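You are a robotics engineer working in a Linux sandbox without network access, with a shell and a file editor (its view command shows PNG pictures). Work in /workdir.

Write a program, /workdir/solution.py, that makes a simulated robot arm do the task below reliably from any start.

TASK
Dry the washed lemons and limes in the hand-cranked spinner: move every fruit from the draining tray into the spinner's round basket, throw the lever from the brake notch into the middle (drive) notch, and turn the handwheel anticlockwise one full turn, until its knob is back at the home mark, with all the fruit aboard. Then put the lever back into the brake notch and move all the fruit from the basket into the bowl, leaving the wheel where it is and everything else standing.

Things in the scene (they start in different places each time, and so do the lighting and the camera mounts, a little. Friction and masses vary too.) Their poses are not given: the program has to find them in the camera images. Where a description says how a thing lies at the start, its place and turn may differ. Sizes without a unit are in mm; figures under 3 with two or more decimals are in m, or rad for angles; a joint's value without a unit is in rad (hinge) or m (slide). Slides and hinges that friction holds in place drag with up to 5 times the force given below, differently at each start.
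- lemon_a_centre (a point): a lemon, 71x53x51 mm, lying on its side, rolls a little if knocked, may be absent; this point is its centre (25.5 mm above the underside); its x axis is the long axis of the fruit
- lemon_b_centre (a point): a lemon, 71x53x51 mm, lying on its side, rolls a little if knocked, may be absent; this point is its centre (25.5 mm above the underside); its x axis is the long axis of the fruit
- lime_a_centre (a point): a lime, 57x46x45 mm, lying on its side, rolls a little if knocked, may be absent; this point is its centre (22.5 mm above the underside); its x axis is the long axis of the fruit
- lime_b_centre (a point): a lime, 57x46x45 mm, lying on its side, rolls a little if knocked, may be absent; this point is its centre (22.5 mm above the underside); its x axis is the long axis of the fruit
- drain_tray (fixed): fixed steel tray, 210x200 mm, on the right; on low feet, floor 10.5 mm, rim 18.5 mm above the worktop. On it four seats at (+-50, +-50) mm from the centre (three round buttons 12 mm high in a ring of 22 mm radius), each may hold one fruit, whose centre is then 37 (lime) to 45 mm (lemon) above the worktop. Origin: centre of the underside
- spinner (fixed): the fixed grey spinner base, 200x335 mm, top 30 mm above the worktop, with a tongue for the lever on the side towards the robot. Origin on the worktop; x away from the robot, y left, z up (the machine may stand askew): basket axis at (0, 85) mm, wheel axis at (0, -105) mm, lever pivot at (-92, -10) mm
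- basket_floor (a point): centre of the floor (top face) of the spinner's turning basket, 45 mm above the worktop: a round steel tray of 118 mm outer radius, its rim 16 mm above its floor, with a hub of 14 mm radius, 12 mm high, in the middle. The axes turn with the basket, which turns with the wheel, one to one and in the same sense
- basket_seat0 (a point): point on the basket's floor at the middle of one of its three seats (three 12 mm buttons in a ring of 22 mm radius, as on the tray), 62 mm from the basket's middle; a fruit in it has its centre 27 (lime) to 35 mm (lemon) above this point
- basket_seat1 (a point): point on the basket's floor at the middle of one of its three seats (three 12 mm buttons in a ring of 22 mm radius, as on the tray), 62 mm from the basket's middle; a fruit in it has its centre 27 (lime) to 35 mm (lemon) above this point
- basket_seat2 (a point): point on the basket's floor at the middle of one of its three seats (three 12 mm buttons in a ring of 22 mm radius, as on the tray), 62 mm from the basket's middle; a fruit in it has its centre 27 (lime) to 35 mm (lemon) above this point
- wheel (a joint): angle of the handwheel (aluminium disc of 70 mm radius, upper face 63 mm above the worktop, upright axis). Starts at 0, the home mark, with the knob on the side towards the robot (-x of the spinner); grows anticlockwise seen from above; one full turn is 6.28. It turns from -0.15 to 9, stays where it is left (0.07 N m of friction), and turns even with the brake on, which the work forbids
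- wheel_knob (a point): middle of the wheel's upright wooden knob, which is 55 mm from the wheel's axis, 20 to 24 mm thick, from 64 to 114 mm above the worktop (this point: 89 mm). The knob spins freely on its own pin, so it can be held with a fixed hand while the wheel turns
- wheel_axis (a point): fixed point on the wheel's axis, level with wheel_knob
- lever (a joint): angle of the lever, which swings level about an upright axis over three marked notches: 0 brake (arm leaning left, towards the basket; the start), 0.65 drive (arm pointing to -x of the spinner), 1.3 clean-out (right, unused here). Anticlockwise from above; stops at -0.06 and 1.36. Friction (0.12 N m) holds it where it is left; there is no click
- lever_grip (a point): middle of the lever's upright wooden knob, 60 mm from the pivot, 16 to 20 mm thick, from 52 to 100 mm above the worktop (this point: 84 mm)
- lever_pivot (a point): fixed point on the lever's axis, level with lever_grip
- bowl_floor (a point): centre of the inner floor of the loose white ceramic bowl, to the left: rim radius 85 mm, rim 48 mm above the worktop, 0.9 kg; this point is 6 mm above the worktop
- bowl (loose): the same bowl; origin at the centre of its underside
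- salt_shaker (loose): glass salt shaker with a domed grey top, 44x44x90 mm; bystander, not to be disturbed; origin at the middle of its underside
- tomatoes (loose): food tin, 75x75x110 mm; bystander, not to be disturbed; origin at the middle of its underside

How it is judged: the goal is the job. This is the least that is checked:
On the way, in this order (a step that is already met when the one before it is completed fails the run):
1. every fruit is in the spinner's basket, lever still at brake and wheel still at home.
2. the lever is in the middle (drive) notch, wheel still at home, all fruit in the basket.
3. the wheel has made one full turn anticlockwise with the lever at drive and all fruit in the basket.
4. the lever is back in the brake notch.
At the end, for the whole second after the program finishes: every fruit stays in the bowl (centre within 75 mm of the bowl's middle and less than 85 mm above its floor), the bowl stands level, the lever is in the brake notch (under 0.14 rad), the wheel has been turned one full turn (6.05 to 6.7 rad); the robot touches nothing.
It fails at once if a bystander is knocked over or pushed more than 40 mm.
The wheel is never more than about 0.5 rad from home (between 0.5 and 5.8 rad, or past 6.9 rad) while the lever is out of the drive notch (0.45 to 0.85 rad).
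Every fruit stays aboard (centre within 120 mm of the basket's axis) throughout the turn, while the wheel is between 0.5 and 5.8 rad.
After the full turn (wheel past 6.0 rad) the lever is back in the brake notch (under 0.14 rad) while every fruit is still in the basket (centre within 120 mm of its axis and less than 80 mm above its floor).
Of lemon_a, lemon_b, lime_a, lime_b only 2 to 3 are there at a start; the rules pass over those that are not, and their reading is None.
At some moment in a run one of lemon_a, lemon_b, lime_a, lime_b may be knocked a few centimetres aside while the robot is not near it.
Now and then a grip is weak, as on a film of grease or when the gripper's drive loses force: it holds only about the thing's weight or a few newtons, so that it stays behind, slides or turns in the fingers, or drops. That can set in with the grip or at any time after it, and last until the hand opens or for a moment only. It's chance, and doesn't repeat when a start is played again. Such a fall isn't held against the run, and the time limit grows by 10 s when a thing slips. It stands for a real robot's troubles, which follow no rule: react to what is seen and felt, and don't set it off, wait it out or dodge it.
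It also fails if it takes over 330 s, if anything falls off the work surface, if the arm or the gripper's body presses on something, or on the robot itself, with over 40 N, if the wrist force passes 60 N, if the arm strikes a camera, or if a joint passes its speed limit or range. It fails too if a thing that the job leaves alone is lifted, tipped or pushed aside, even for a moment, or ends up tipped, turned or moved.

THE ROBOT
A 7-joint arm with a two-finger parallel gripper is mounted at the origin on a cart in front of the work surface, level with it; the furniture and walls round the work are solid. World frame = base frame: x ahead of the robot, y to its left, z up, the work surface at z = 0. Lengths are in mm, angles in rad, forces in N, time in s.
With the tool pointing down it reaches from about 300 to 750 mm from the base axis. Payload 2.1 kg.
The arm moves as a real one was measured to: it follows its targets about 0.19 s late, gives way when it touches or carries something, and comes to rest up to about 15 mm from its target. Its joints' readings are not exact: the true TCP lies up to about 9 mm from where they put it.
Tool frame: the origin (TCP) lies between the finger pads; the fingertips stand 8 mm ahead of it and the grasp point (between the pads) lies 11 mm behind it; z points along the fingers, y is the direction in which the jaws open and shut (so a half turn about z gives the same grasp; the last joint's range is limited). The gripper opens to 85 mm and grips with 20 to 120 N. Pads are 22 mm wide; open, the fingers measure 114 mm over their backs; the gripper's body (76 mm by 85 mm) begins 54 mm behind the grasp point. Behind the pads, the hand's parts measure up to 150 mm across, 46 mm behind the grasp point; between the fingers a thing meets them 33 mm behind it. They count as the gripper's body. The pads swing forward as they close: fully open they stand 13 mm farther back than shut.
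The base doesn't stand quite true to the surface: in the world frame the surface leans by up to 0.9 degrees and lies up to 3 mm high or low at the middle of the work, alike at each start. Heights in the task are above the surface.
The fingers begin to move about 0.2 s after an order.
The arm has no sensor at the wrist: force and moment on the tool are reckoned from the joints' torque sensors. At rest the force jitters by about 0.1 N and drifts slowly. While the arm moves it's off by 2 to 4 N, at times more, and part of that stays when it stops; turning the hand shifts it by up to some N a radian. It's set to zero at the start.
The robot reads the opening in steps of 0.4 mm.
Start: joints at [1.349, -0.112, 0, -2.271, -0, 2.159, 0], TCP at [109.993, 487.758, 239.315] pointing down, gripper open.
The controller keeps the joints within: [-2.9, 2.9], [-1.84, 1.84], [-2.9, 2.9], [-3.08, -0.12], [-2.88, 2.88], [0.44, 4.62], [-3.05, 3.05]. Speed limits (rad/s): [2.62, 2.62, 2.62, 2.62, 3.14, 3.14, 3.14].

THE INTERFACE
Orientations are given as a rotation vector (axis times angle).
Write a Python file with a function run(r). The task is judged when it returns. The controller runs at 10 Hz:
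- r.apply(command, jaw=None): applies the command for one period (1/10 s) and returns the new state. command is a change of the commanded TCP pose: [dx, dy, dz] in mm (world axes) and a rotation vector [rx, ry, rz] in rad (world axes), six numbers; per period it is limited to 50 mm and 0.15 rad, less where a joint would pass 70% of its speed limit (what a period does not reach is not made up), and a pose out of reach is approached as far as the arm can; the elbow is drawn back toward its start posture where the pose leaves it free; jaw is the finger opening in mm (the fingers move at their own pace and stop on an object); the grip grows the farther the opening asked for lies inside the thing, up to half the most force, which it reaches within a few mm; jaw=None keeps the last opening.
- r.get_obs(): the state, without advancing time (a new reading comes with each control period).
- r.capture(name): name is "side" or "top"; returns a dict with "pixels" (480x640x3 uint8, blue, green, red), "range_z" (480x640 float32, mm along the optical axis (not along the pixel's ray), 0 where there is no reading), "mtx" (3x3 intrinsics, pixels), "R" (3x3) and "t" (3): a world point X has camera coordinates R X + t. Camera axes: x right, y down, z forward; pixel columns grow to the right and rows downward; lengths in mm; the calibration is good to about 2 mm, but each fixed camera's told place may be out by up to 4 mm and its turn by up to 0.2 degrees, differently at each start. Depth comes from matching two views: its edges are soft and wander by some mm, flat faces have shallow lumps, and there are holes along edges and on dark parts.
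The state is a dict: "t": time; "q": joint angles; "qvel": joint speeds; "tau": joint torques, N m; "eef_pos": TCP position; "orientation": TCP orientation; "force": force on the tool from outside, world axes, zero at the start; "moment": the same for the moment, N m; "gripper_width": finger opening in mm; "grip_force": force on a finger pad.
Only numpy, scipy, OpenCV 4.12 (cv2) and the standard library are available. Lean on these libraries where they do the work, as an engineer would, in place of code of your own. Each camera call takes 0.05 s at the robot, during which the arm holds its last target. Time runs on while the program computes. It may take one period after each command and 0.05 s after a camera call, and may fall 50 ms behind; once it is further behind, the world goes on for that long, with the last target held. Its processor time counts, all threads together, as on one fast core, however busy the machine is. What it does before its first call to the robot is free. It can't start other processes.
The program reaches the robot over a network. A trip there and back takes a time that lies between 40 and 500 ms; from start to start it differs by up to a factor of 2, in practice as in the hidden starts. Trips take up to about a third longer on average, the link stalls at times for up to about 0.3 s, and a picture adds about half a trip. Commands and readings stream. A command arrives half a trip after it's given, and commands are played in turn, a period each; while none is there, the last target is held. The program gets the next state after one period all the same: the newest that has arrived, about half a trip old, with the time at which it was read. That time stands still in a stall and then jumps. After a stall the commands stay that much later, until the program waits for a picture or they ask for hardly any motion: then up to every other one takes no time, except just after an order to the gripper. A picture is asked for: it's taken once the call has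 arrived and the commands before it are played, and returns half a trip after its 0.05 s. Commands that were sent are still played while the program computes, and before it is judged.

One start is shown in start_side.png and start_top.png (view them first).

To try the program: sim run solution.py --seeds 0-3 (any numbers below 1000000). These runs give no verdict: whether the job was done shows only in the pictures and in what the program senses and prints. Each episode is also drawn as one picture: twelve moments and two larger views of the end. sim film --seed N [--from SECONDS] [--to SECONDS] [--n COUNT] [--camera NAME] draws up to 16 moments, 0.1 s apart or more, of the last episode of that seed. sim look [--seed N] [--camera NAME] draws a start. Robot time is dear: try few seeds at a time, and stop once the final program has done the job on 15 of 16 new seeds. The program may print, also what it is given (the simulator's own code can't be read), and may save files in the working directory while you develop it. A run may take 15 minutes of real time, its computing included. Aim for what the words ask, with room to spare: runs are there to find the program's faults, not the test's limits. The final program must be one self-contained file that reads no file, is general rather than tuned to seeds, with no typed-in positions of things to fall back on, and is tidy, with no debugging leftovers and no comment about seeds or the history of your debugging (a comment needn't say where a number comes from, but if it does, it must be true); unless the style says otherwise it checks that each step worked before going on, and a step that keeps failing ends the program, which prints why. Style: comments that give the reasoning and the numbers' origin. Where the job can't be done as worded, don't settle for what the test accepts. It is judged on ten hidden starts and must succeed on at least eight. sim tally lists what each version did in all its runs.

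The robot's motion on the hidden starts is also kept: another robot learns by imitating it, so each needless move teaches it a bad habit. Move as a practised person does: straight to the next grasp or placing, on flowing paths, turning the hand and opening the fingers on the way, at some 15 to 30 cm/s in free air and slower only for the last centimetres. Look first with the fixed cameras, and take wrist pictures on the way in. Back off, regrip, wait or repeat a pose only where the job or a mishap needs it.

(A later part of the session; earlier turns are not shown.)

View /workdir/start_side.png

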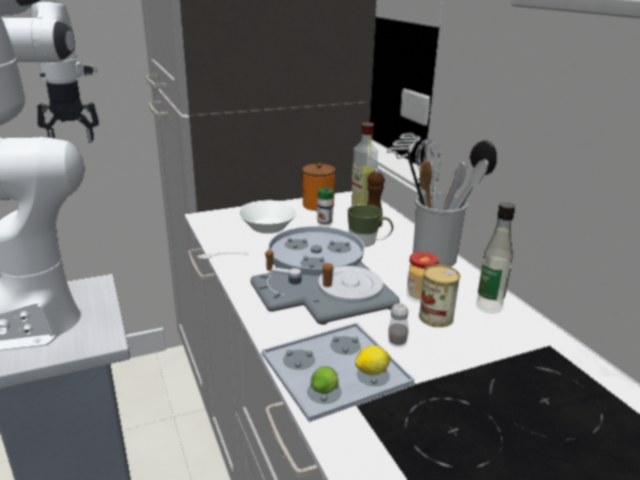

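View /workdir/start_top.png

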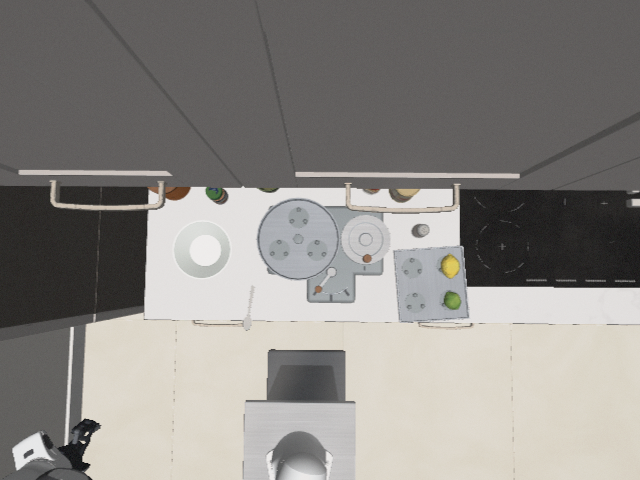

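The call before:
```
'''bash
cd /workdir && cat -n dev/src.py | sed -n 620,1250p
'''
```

```text
   620	        points = np.vstack([self.clutter, self.fixtures(), *fruit])
   621	        way, apart = np.zeros(2) if end is None else (end - start)[:2], (points - start)[:, :2]
   622	        apart = norm(apart - np.outer(np.clip(apart @ way / (way @ way + 1), 0, 1), way))
   623	        return points[apart < 110], apart[apart < 110]
   624	
   625	    def surroundings(self, place, but=None):
   626	        """What a hand that comes down at a place must miss: the things, and the cupboard."""
   627	        wall = grid(place[0] - 90, place[0] + 90, self.wall, self.wall, 400)
   628	        return np.vstack([self.obstacles(place, but=but)[0], wall])
   629	
   630	
   631	# ========================================== The hand ==========================================
   632	
   633	def tip_reach(opening):
   634	    """How far the fingertips stand ahead of the TCP: 8 mm shut, 13 mm less fully open."""
   635	    return 8 - 13 * (opening / 85) ** 2
   636	
   637	
   638	def hand_parts(opening, width):
   639	    """The hand as boxes about the TCP: half size across the jaws, along the pads, underside."""
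   640	    return ((opening / 2 + 15, 12, -tip_reach(opening)),                # fingers, open
   641	            (width / 2 + 15, 12, -tip_reach(width)),                    # closed on the fruit
   642	            (max(opening / 2 + 33, 64), 20, 38 - tip_reach(opening)),   # their linkage
   643	            (43, 38, 65))                                               # the gripper's body
   644	
   645	
   646	def clearance(points, tcp, jaw_axis, parts):
   647	    """Least gap between the points and the hand, which comes straight down to `tcp`."""
   648	    across, along, up = ((points - tcp) @ about_z(jaw_axis)).T
   649	    return min(np.max([abs(across) - a, abs(along) - b, c - up], axis=0).min(initial=99)
   650	               for a, b, c in parts)
   651	
   652	
   653	def resting_height(points, place, jaw_axis, kind, parts, tcp_above):
   654	    """How low a held fruit's centre can come at a place, with 3 mm to spare all round."""
   655	    across, along, up = ((points - at_height(place, 0)) @ about_z(jaw_axis)).T
   656	    long, short, tall = kind.half + 3
   657	    depth = 1 - (along / long) ** 2 - (across / short) ** 2
   658	    heights = [up[depth > 0] + tall * np.sqrt(depth[depth > 0])]
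   659	    heights += [up[(abs(across) < a + 3) & (abs(along) < b + 3)] + 3 - c - tcp_above
   660	                for a, b, c in parts]
   661	    return np.concatenate(heights).max(initial=BOWL_FLOOR + tall)
   662	
   663	
   664	Grasp = namedtuple("Grasp", "tcp jaw_axis opening width cost")
   665	
   666	
   667	def plan_grasp(scene, fruit, failed):
   668	    """Squarely across the fruit with 12 mm to spare on each side, unless that is blocked.
   669	
   670	    failed: grasps that did not get down; their like is avoided.
   671	    """
   672	    points = scene.surroundings(fruit.centre, but=fruit)
   673	    long, short, tall = fruit.kind.half
   674	    # The tips pass the fruit's middle by 11 mm (lime) to 13 mm, which is just above the buttons.
   675	    ideal = at_height(fruit.centre, max(fruit.centre[2], tall) - (short - 17))
   676	    # Each concession has a price in mm, weighed against twice what a gap lacks of 4 mm.
   677	    options = []
   678	    skews = np.arange(-5, 7) * np.pi / 12
   679	    for skew, spare, along, lift in product(skews, (24, 14), (0, 6, -6), (0, 4)):
   680	        width = 2 * np.hypot(long * np.sin(skew), short * np.cos(skew))
   681	        price = width / 2 - short + abs(skew) + (24 - spare) / 4 + abs(along) / 2 + lift / 2
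   682	        options.append(Grasp(ideal + along * heading(fruit.axis + skew) + lift * UP,
   683	                             fruit.axis + skew + np.pi / 2, min(width + spare, 85), width, price))
   684	    best = None
   685	    for grasp in sorted(options, key=lambda grasp: grasp.cost):
   686	        if best and best.cost <= grasp.cost:
   687	            break
   688	        gap = clearance(points, grasp.tcp, grasp.jaw_axis, hand_parts(grasp.opening, grasp.width))
   689	        alike = sum(norm(old.tcp - grasp.tcp) < 5
   690	                    and abs(wrap(old.jaw_axis - grasp.jaw_axis, np.pi)) < 0.15 for old in failed)
   691	        cost = grasp.cost + 2 * max(4 - gap, 0) + 6 * alike
   692	        if not best or cost < best.cost:
   693	            best = grasp._replace(cost=cost)
   694	    return best
   695	
   696	
   697	# =========================================== Moving ===========================================
   698	
   699	def rounded(corners):
   700	    """Points every mm along a polyline whose corners are rounded by parabolas."""
   701	    corners = np.array(corners, float)
   702	    corners = corners[np.r_[True, norm(np.diff(corners, axis=0)) > 0.5]]
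   703	    t = np.linspace(0, 1, 150)[:, None]
   704	    pieces = [corners[:1]]
   705	    for i in range(1, len(corners) - 1):
   706	        ends = []
   707	        for j in (i - 1, i + 1):
   708	            side = corners[j] - corners[i]
   709	            # A side between two corners is shared.  130 mm keeps an arc above its neighbours.
   710	            share = 1 if j in (0, len(corners) - 1) else 0.5
   711	            ends.append(corners[i] + side * min(share, 130 / norm(side)))
   712	        pieces.append((1 - t) ** 2 * ends[0] + 2 * t * (1 - t) * corners[i] + t ** 2 * ends[1])
   713	    return np.vstack(pieces + [corners[-1:]])
   714	
   715	
   716	def timed_path(start, corners, goal, turn, slow):
   717	    """One (x, y, z, turn so far) per period, from rest to rest.
   718	
   719	    The hand goes straight from start to the first corner and from the last to the goal.  It
   720	    turns in between, and takes the last `slow` mm gently.
   721	    """
   722	    line = np.vstack([start, rounded(corners), goal])
   723	    run = np.r_[0, np.cumsum(norm(np.diff(line, axis=0)))]
   724	    s = np.linspace(0, max(run[-1], 1), max(int(run[-1]), 3))
   725	    ds = s[1]
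   726	    points = np.column_stack([np.interp(s, run, x) for x in line.T])
   727	    # The turn waits another 20 mm, until the fingers are clear of what they have let go.
   728	    first = min(run[1] + 20, s[-1] / 3)
   729	    part = np.clip((s - first) / max(run[-2] - first, s[-1] / 3), 0, 1)
   730	    turned = turn * part ** 2 * (3 - 2 * part)
   731	    bend = norm(np.gradient(np.gradient(points, ds, axis=0), ds, axis=0))
   732	    speed = np.minimum(np.sqrt(SIDEWAYS_ACCEL / (ndimage.uniform_filter1d(bend, 9) + 1e-9)),
   733	                       TURN_RATE / (np.abs(np.gradient(turned, ds)) + 1e-9))
   734	    speed = np.minimum(speed, np.where(s > s[-1] - slow, GENTLE_SPEED, SPEED))
   735	    speed[[0, -1]] = 0
   736	    # No faster than it can reach from behind, and than it can brake for what lies ahead.
   737	    gain = 2 * ACCEL * s
   738	    squared = np.minimum(np.minimum.accumulate(speed ** 2 - gain) + gain,
   739	                         np.minimum.accumulate((speed ** 2 + gain)[::-1])[::-1] - gain)
   740	    speed = np.sqrt(np.maximum(squared, 0))
   741	    times = np.r_[0, np.cumsum(2 * ds / (speed[1:] + speed[:-1]))]
   742	    ticks = np.linspace(0, times[-1], int(np.ceil(times[-1] / PERIOD)) + 1)[1:]
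   743	    return np.column_stack([np.interp(ticks, times, x) for x in (*points.T, turned)])
   744	
   745	
   746	class Arm:
   747	    """The arm, commanded in the scene frame with the tool pointing down."""
   748	
   749	    def __init__(self, robot):
   750	        self.robot, self.state = robot, robot.get_obs()
   751	        self.sent = np.array(self.state["eef_pos"], float)
   752	        self.yaw = bearing(Rotation.from_rotvec(self.state["orientation"]).as_matrix()[:, 0])
   753	        self.sightings = []             # (joint readings' TCP, its offset to the scene)
   754	        self.speed = 0.0
   755	        self.wall = np.inf              # y of the cupboard, once it is seen
   756	        self.least_width = None         # while something is held: below this it is lost
   757	
   758	    def offset(self, point):
   759	        """The readings' error changes slowly with the pose, so near sightings count most."""
   760	        if not self.sightings:
   761	            return -DROOP * UP
   762	        places, offsets = np.array(self.sightings).transpose(1, 0, 2)
   763	        return np.average(offsets, axis=0, weights=(norm(places - point) ** 2 + 100 ** 2) ** -2)
   764	
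   765	    @property
   766	    def tcp(self):
   767	        return self.state["eef_pos"] + self.offset(self.state["eef_pos"])
   768	
   769	    @property
   770	    def aim(self):
   771	        return self.sent + self.offset(self.sent)
   772	
   773	    @property
   774	    def width(self):
   775	        return self.state["gripper_width"]
   776	
   777	    def take(self, state):
   778	        if state["t"] > self.state["t"]:
   779	            moved = norm(state["eef_pos"] - self.state["eef_pos"])
   780	            self.speed = moved / (state["t"] - self.state["t"])
   781	        self.state = state
   782	
   783	    def capture(self, name):
   784	        """A picture, and the state that arrives with it, which is of the same moment."""
   785	        shot = self.robot.capture(name)
   786	        self.take(self.robot.get_obs())
   787	        return shot, self.state
   788	
   789	    def step(self, point=None, yaw=None, jaw=None):
   790	        """One period.  Steps stay within the controller's limits, so `sent` stays true."""
   791	        move = np.zeros(3) if point is None else point - self.offset(point) - self.sent
   792	        move *= 45 / max(norm(move), 45)
   793	        turn = 0.0 if yaw is None else np.clip(yaw - self.yaw, -0.145, 0.145)
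   794	        self.sent, self.yaw = self.sent + move, self.yaw + turn
   795	        self.take(self.robot.apply([*move, 0, 0, turn], jaw))
   796	        if self.least_width and self.width < self.least_width:
   797	            self.least_width = None
   798	            raise Mishap("it slipped out of the fingers")
   799	
   800	    def wait(self, done, periods):
   801	        for _ in range(periods):
   802	            if done():
   803	                break
   804	            self.step()
   805	
   806	    def yaw_for(self, jaw_axis, point):
   807	        """Of the tool yaws that give this jaw axis, the handiest one that is allowed."""
   808	        yaws = jaw_axis + np.pi / 2 + np.pi * np.arange(-8, 9)
   809	        # Joint 7 reads bearing minus yaw; at its end, 3.05, the elbow would swing instead.
   810	        barred = np.abs(yaws - bearing(point)) > 2.3
   811	        # The guiding grip, 95 mm long and 60 wide, points 45 degrees clockwise of the tool's x.
   812	        guide = yaws - np.pi / 4
   813	        leftmost = point[1] + 95 * np.sin(guide) + 30 * np.abs(np.cos(guide))
   814	        # Leaning to the middle of the range saves a half turn later on.
   815	        cost = np.abs(yaws - self.yaw) + 0.5 * np.abs(yaws)
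   816	        return yaws[np.argmin(cost + 50 * barred + 20 * (leftmost > self.wall - 18))]
   817	
   818	    def effort(self, point, jaw_axis):
   819	        """Length of the way to a pose.  A radian of turn takes about as long as 150 mm."""
   820	        return norm(point - self.aim) + 150 * abs(self.yaw_for(jaw_axis, point) - self.yaw)
   821	
   822	    def travel(self, goal, yaw, cruise, rise_to=0.0, fall_from=0.0, jaw=None, land=False):
   823	        """Arch over to the goal: straight up to `rise_to`, straight down from `fall_from`.
   824	
   825	        With `land` the way down is gentle, ends at a contact, and is waited for.
   826	        Returns whether it went all the way.
   827	        """
   828	        start, yaw0 = self.aim, self.yaw
   829	        self.goal = goal #DEV
   830	        # Joint friction ends a descent nearer to the base than asked: by 0.6 % of the reach,
   831	        # and 1 % when the arm lands straight from an arch (measured).
   832	        end = goal + at_height(goal, 0) * (0.010 if cruise and land else 0.006)
   833	        leave = at_height(start, max(start[2], rise_to))
   834	        arrive = at_height(end, max(end[2], fall_from))
   835	        corners = [leave, arrive]
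   836	        if cruise:
   837	            corners[1:1] = [at_height(p, max(p[2], cruise)) for p in (leave, arrive)]
   838	            middle = (corners[1] + corners[2]) / 2
   839	            if norm(middle[:2]) < 330:  # swing out round the arm's base
   840	                corners.insert(2, at_height(400 * middle / norm(middle[:2]), middle[2]))
   841	        path = timed_path(start, corners, end, yaw - yaw0, 25 * land)
   842	        say('   travel', round(self.state['t'], 2), land, start, goal, 'yaw %.2f by %.2f up %.0f cruise %.0f down %.0f' % (yaw, yaw - yaw0, rise_to, cruise or 0, fall_from), len(path), 'off', self.offset(goal)) #DEV
   843	
   844	        calm = deque([self.state["force"][2]], 4)
   845	
   846	        def touches():
   847	            """The force reading wanders by some N in motion; a contact is a quick rise."""
   848	            rise = self.state["force"][2] - np.median(calm)
   849	            near = land and norm((goal - self.tcp)[:2]) < 20 and self.tcp[2] < goal[2] + 50
   850	            if rise < 2.5 or not near:
   851	                calm.append(self.state["force"][2])
   852	            if near and rise > CONTACT:
   853	                self.step(at_height(self.aim, self.tcp[2]))
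   854	                return True
   855	            return False
   856	
   857	        for i, (*point, turned) in enumerate(path):
   858	            if i > LAG and norm(self.state["force"]) > FORCE_LIMIT:
   859	                self.step(self.tcp)
   860	                raise Mishap("the hand ran into something")
   861	            if touches():
   862	                return False
   863	            clear = point[2] > start[2] + 35 or i > len(path) / 3
   864	            self.step(np.array(point), yaw0 + turned, jaw if clear else None)
   865	
   866	        # The fingers start 0.2 s after their order, so they may be told when the hand is near.
   867	        for i in range(15 * land):
   868	            miss = goal - self.tcp
   869	            if touches():
   870	                return False
   871	            if norm(miss[:2]) < 6 and abs(miss[2]) < 6:
   872	                break
   873	            if i > LAG and self.speed < 10 and miss[2] < -6:
   874	                return False            # it rests on something, too lightly to be felt
   875	            # Should friction stop the arm farther aside, aim past the goal by as much.
   876	            self.step(self.aim + np.clip(at_height(miss, 0), -8, 8) if i in (5, 11) else None)
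   877	        return True
   878	
   879	
   880	# =========================================== The job ===========================================
   881	
   882	class Job:
   883	    def __init__(self, robot):
   884	        self.arm = Arm(robot)
< truncated lines 266-298 >
...ast = (0.2, 0.37) if self.dried else (0.13, 0.22)
   918	        if not TURN - short < angle[WHEEL] < TURN + past:
   919	            if abs(angle[LEVER] - DRIVE) > 0.14:
   920	                return "lever to drive", lambda: self.crank(LEVER, DRIVE)
   921	            return "turn the wheel", lambda: self.crank(WHEEL, TURN)
   922	        if angle[LEVER] > BRAKE + 0.1:
   923	            return "lever to brake", lambda: self.crank(LEVER, BRAKE)
   924	        if not all(map(scene.in_bowl, scene.fruit)):
   925	            return "fill the bowl", self.unload
   926	        if norm(self.arm.aim - self.lookout()) > 20:
   927	            return "check the result", self.step_back
   928	        return None
   929	
   930	    def still_due(self):
   931	        """Whether the latest look bears out the steps before this one."""
   932	        return self.next_step()[0] == self.doing
   933	
   934	    # ---- Looking ----
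   935	
   936	    def look(self, held=None, gripped=None):
   937	        """Use both cameras to bring the hand, the cranks and the fruit up to date."""
   938	        arm, scene = self.arm, self.scene
   939	        top_shot, top_state = arm.capture("top")
   940	        side_shot, side_state = arm.capture("side")
   941	        top, side = View(scene.top, top_shot), View(scene.side, side_shot)
   942	        say('   look miss', arm.tcp - getattr(arm, 'goal', 0), 'v %.0f' % arm.speed) #DEV
   943	        if arm.speed < 30:              # else picture and state may be over a mm apart
   944	            offset = hand_offset(top, top_state, side, side_state, arm.tcp - side_state["eef_pos"])
   945	            say("   hand", arm.state["eef_pos"], offset is not None, *hand_offset.dev) #DEV
   946	            if offset is not None:
   947	                arm.sightings.append((side_state["eef_pos"], offset))
   948	        for crank in (WHEEL, LEVER):
   949	            if crank is not gripped:
   950	                scene.update_crank(crank, (top, side))
   951	        scene.update_fruit(top, side, held)
   952	
   953	    def glance(self):
   954	        """One picture from the side, which sees under the hand."""
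   955	        side = View(self.scene.side, self.arm.capture("side")[0])
   956	        self.scene.update_crank(LEVER, [side])
   957	        self.scene.update_fruit(None, side)
   958	
   959	    def lookout(self):
   960	        """Drawn back off the worktop, the arm hides nothing from the top camera."""
   961	        return np.array([325, np.clip(self.arm.aim[1], -400, 250), 190])
   962	
   963	    def step_back(self):
   964	        """Let go, draw the arm back, and look until nothing rolls any more."""
   965	        arm, scene = self.arm, self.scene
   966	        if arm.width < 30 or arm.state["grip_force"] > 1:
   967	            arm.least_width = None
   968	            arm.step(jaw=arm.width + 20)
   969	            arm.wait(lambda: arm.state["grip_force"] < 1, 6)
   970	        if norm(arm.aim - self.lookout()) > 20:
   971	            self.go(self.lookout(), arm.yaw)
   972	            arm.wait(lambda: arm.speed < 60, 5)
   973	        for _ in range(12):
   974	            before = [f.centre for f in scene.fruit]
   975	            self.look()
   976	            if all(scene.in_bowl(f) or any(norm((f.centre - c)[:2]) < 3 for c in before)
   977	                   for f in scene.fruit):
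   978	                break
   979	        self.upset = False
   980	        if len(scene.fruit) < scene.count.total():
   981	            raise Mishap("a fruit is nowhere to be seen")
   982	
   983	    # ---- Ways ----
   984	
   985	    def clear_height(self, point, least, margin=22, but=None):
   986	        """A TCP height at least so far above a point, and a margin above all things round it."""
   987	        points, apart = self.scene.obstacles(point, but=but)
   988	        return max(point[2] + least, points[apart < 62, 2].max(initial=0) + margin)
   989	
   990	    def go(self, goal, yaw, drop=0.0, jaw=None):
   991	        """Arch to the goal no higher than needed, so that a fruit that slips does not fall far.
   992	
   993	        With a `drop` the hand lands, coming straight down at least so far.
   994	        """
   995	        start = self.arm.aim
   996	        points, apart = self.scene.obstacles(start, goal)
   997	        # A held fruit hangs up to 18 mm below the TCP, 28 if it turns.  On top comes room for
   998	        # the arm's sag.  Past the fingers' backs, 55 mm out, the hand's underside rises.
   999	        hang = 28 if self.arm.least_width else 10
  1000	        over = (points[:, 2] + hang + 22 - 1.5 * np.maximum(apart - 55, 0)).max(initial=0)
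  1001	        fall_from = self.clear_height(goal, drop) if drop else goal[2]
  1002	        cruise = max(over, fall_from + 20 * (goal[2] < over))
  1003	        rise_to = min(self.clear_height(start, 18, hang), cruise - 20)
  1004	        return self.arm.travel(goal, yaw, cruise, rise_to, fall_from, jaw, land=drop > 0)
  1005	
  1006	    # ---- Fruit ----
  1007	
  1008	    def pick(self, candidates):
  1009	        """Grasp the handiest of these fruit.  Returns it, or None if the plan is out of date."""
  1010	        arm, scene = self.arm, self.scene
  1011	        if not any(f.from_above for f in candidates):
  1012	            raise Mishap("the fruit has moved, or is hidden from above")
  1013	        plans = {f: plan_grasp(scene, f, self.failed) for f in candidates if f.from_above}
  1014	        fruit = min(plans, key=lambda f: 20 * plans[f].cost
  1015	                    + arm.effort(plans[f].tcp, plans[f].jaw_axis))
  1016	        grasp = plans[fruit]
  1017	        say("   grasp", grasp) #DEV
  1018	        if grasp.cost > 30:             # some 10 mm into an obstacle at best
  1019	            raise Mishap("there is no room for the fingers round the fruit")
  1020	
  1021	        # Stop short for a last look, as the fruit may have been knocked meanwhile.
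  1022	        yaw = arm.yaw_for(grasp.jaw_axis, grasp.tcp)
  1023	        above = at_height(grasp.tcp, self.clear_height(grasp.tcp, 58, but=fruit))
  1024	        self.go(above, yaw, jaw=grasp.opening)
  1025	        if arm.sightings:
  1026	            self.glance()
  1027	        else:                           # the first time, the hand itself has to be measured
  1028	            arm.wait(lambda: arm.speed < 25, 8)
  1029	            self.look()
  1030	        fruit = next((f for f in scene.fruit if f.from_above and f.kind is fruit.kind
  1031	                      and norm(f.centre - fruit.centre) < 6), None)
  1032	        if not fruit or not self.still_due():
  1033	            return None
  1034	
  1035	        if not arm.travel(grasp.tcp, yaw, None, fall_from=above[2] - 25, land=True):
  1036	            self.failed.append(grasp)
  1037	            raise Mishap("a finger met something on the way down")
  1038	        scene.fruit.remove(fruit)
  1039	        self.close_on(2 * fruit.kind.half[1], held=fruit)
  1040	        say("   held", arm.tcp - grasp.tcp, arm.width, arm.state["grip_force"]) #DEV
  1041	        return fruit
  1042	
  1043	    def close_on(self, thickness, **in_hand):
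  1044	        """Close the fingers, look round meanwhile, and make sure that they hold."""
  1045	        arm = self.arm
  1046	        # Far enough inside for the full grip, and for a loss to show in the opening.
  1047	        arm.step(jaw=max(thickness - 24, 2))
  1048	        self.look(**in_hand)
  1049	        arm.wait(lambda: arm.state["grip_force"] > 15 or arm.width < 0.7 * thickness, 5)
  1050	        if not 0.7 * thickness < arm.width < 1.3 * thickness + 6:
  1051	            raise Mishap(f"the fingers closed to {arm.width:.0f} mm, not {thickness:.0f}")
  1052	        arm.least_width = 0.7 * thickness
  1053	
  1054	    def put(self, fruit, centre, jaw_axis):
  1055	        """Carry the held fruit until its centre is at `centre`, and let go."""
  1056	        arm, scene = self.arm, self.scene
  1057	        goal = centre + UP * (arm.tcp[2] - fruit.centre[2])
  1058	        # A contact on the last stretch only means that the fruit is down sooner.
  1059	        self.go(goal, arm.yaw_for(jaw_axis, goal), drop=35)
  1060	        say("   put", arm.tcp - goal, arm.width, arm.state["force"]) #DEV
  1061	        opening, arm.least_width = min(arm.width + RELEASE, 85), None
  1062	        arm.step(jaw=opening)
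  1063	        fruit.centre, fruit.axis, fruit.from_above = centre, jaw_axis + np.pi / 2, False
  1064	        self.look(held=fruit)
  1065	        scene.fruit.append(fruit)
  1066	        arm.wait(lambda: arm.width > opening - 6, 5)
  1067	
  1068	    def load(self):
  1069	        scene = self.scene
  1070	        fruit = self.pick([f for f in scene.fruit if not scene.in_basket(f)])
  1071	        if not fruit:
  1072	            return
  1073	
  1074	        def room(spot):
  1075	            return min((norm((spot - f.centre)[:2]) for f in scene.fruit), default=np.inf)
  1076	
  1077	        # The handiest free seat; if rolled fruit blocks them all, the roomiest bit of floor.
  1078	        # About 1 N sideways turns the basket.  So the fruit is let go 4 mm up, not pressed in,
  1079	        # and lies with the jaws along a radius, where closing on it later makes no torque.
  1080	        basket = self.spinner.basket
  1081	        free = [seat for seat in self.spinner.seats() if room(seat) > 66]
  1082	        spot = (min(free, key=lambda seat: self.arm.effort(seat, bearing(seat - basket))) if free
  1083	                else max(ring(basket, SEAT_RADIUS + 6, 36), key=room))
  1084	        self.put(fruit, spot + UP * (fruit.kind.on_seat + 4), bearing(spot - basket))
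  1085	
  1086	    def unload(self):
  1087	        arm, scene = self.arm, self.scene
  1088	        self.dried = True
  1089	        fruit = self.pick([f for f in scene.fruit if not scene.in_bowl(f)])
  1090	        if not fruit:
  1091	            return
  1092	        # The lowest place off the middle, which stays free for the others.  With the fruit
  1093	        # pointing roughly at the middle, the fingers have room between neighbours and wall.
  1094	        points, parts = scene.surroundings(scene.bowl), hand_parts(arm.width + RELEASE, arm.width)
  1095	        options = []
  1096	        for side, radius, skew in product(np.arange(12) * TURN / 12, (24, 33, 42), (0, 0.5, -0.5)):
  1097	            place, jaw_axis = scene.bowl + radius * heading(side), side + skew + np.pi / 2
  1098	            height = resting_height(points, place, jaw_axis, fruit.kind, parts,
  1099	                                    arm.tcp[2] - fruit.centre[2])
  1100	            cost = height + 2 * abs(skew) + arm.effort(place, jaw_axis) / 30
  1101	            options.append((cost, at_height(place, height), jaw_axis))
  1102	        self.put(fruit, *min(options, key=lambda option: option[0])[1:])
  1103	
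  1104	    # ---- Cranks ----
  1105	
  1106	    def crank(self, crank, goal):
  1107	        """Take the knob, lead it round to the goal angle, and let go."""
  1108	        arm, spinner = self.arm, self.spinner
  1109	
  1110	        # The pads face along the knob's way at the goal, so the end angle does not hang on
  1111	        # friction.  The lever's knob does not spin: there the hand turns with it.
  1112	        def yaw_at(angle):
  1113	            return spinner.yaw + (angle - DRIVE if crank is LEVER else 0)
  1114	
  1115	        # The tips go 22 mm down the knob: past its head, yet above loose fruit and the rim.
  1116	        knob = spinner.knob(crank) - 15 * UP
  1117	        opening = crank.thickness + 28
  1118	        if not self.go(knob, yaw_at(spinner.angle[crank]), drop=32, jaw=opening):
  1119	            raise Mishap("a finger met something on the way down")
  1120	        say("   at knob", arm.tcp - knob, arm.state["force"]) #DEV
  1121	        self.close_on(crank.thickness, gripped=crank)
  1122	        say("   closed", arm.tcp - knob, arm.state["force"], arm.width) #DEV
  1123	        if self.still_due():
  1124	            self.swing(crank, goal, yaw_at)
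  1125	        # Aim at where the hand is, so that it does not spring on as the fingers open.
  1126	        arm.least_width = None
  1127	        arm.step(at_height(arm.tcp, arm.aim[2]), jaw=opening)
  1128	        arm.wait(lambda: arm.width > crank.thickness + 1, 8)
  1129	
  1130	    def swing(self, crank, goal, yaw_at):
  1131	        """Lead the held knob round its circle until the hand, as measured, is at the goal.
  1132	
  1133	        The arm is soft and the drag unknown, so the target has to run some way ahead.
  1134	        """
  1135	        arm, spinner, radius = self.arm, self.spinner, crank.radius
  1136	
  1137	        def on_circle(angle):
  1138	            return spinner.knob(crank, angle) - 15 * UP
  1139	
  1140	        lead = angle = spinner.angle_at(crank, arm.tcp, spinner.angle[crank])
  1141	        way, speed = np.sign(goal - angle), 0.0
  1142	        rest = arm.aim - on_circle(lead)        # the landing's allowance; it fades
  1143	        unseen = deque([0.0], LAG + 2)          # steps that do not show yet; a knob adds lag
  1144	        for _ in range(150):
  1145	            # Run freely while the target is short of the goal; then creep by what is left.
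  1146	            # Aiming 1 mm past it keeps the creep from dying out just short.
  1147	            left = way * (goal - angle) * radius + 1
  1148	            limit = np.sqrt(2 * CRANK_ACCEL * max(way * (goal - lead) * radius, 0) + 25 ** 2)
  1149	            speed = min(speed + CRANK_ACCEL * PERIOD, CRANK_SPEED, limit,
  1150	                        max(4 * (left - sum(unseen)), 0))
  1151	            unseen.append(speed * PERIOD)
  1152	            lead += way * speed * PERIOD / radius
  1153	            rest[:2] *= 0.85
  1154	            time = arm.state["t"]
  1155	            arm.step(on_circle(lead) + rest, yaw_at(lead))
  1156	            if arm.state["t"] == time:          # the link stalls: nothing sent has shown
  1157	                unseen[-1] += unseen[0]
  1158	            angle = spinner.angle_at(crank, arm.tcp, angle)
  1159	            self.scene.set_crank(crank, angle)
  1160	            say("      sw %.2f lead %.2f ang %.2f r %.1f z %.1f" % (arm.state["t"], lead, angle, norm((arm.tcp - spinner.place(crank.pivot))[:2]), arm.tcp[2]), arm.state["force"], round(arm.width, 1), round(arm.state["grip_force"]), level=2) #DEV
  1161	            if way * (goal - angle) * radius < 1:
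  1162	                return
  1163	            if norm(arm.state["force"]) > FORCE_LIMIT or way * (lead - goal) * radius > 35:
  1164	                break
  1165	        arm.step(arm.tcp)
  1166	        raise Mishap(f"the {crank.name} is stuck at {angle:.2f} rad")
  1167	
  1168	
  1169	def run(r):
  1170	    try:
  1171	        Job(r).work()
  1172	        print("done")
  1173	    except GiveUp as reason:
  1174	        print("stopped:", reason)
```

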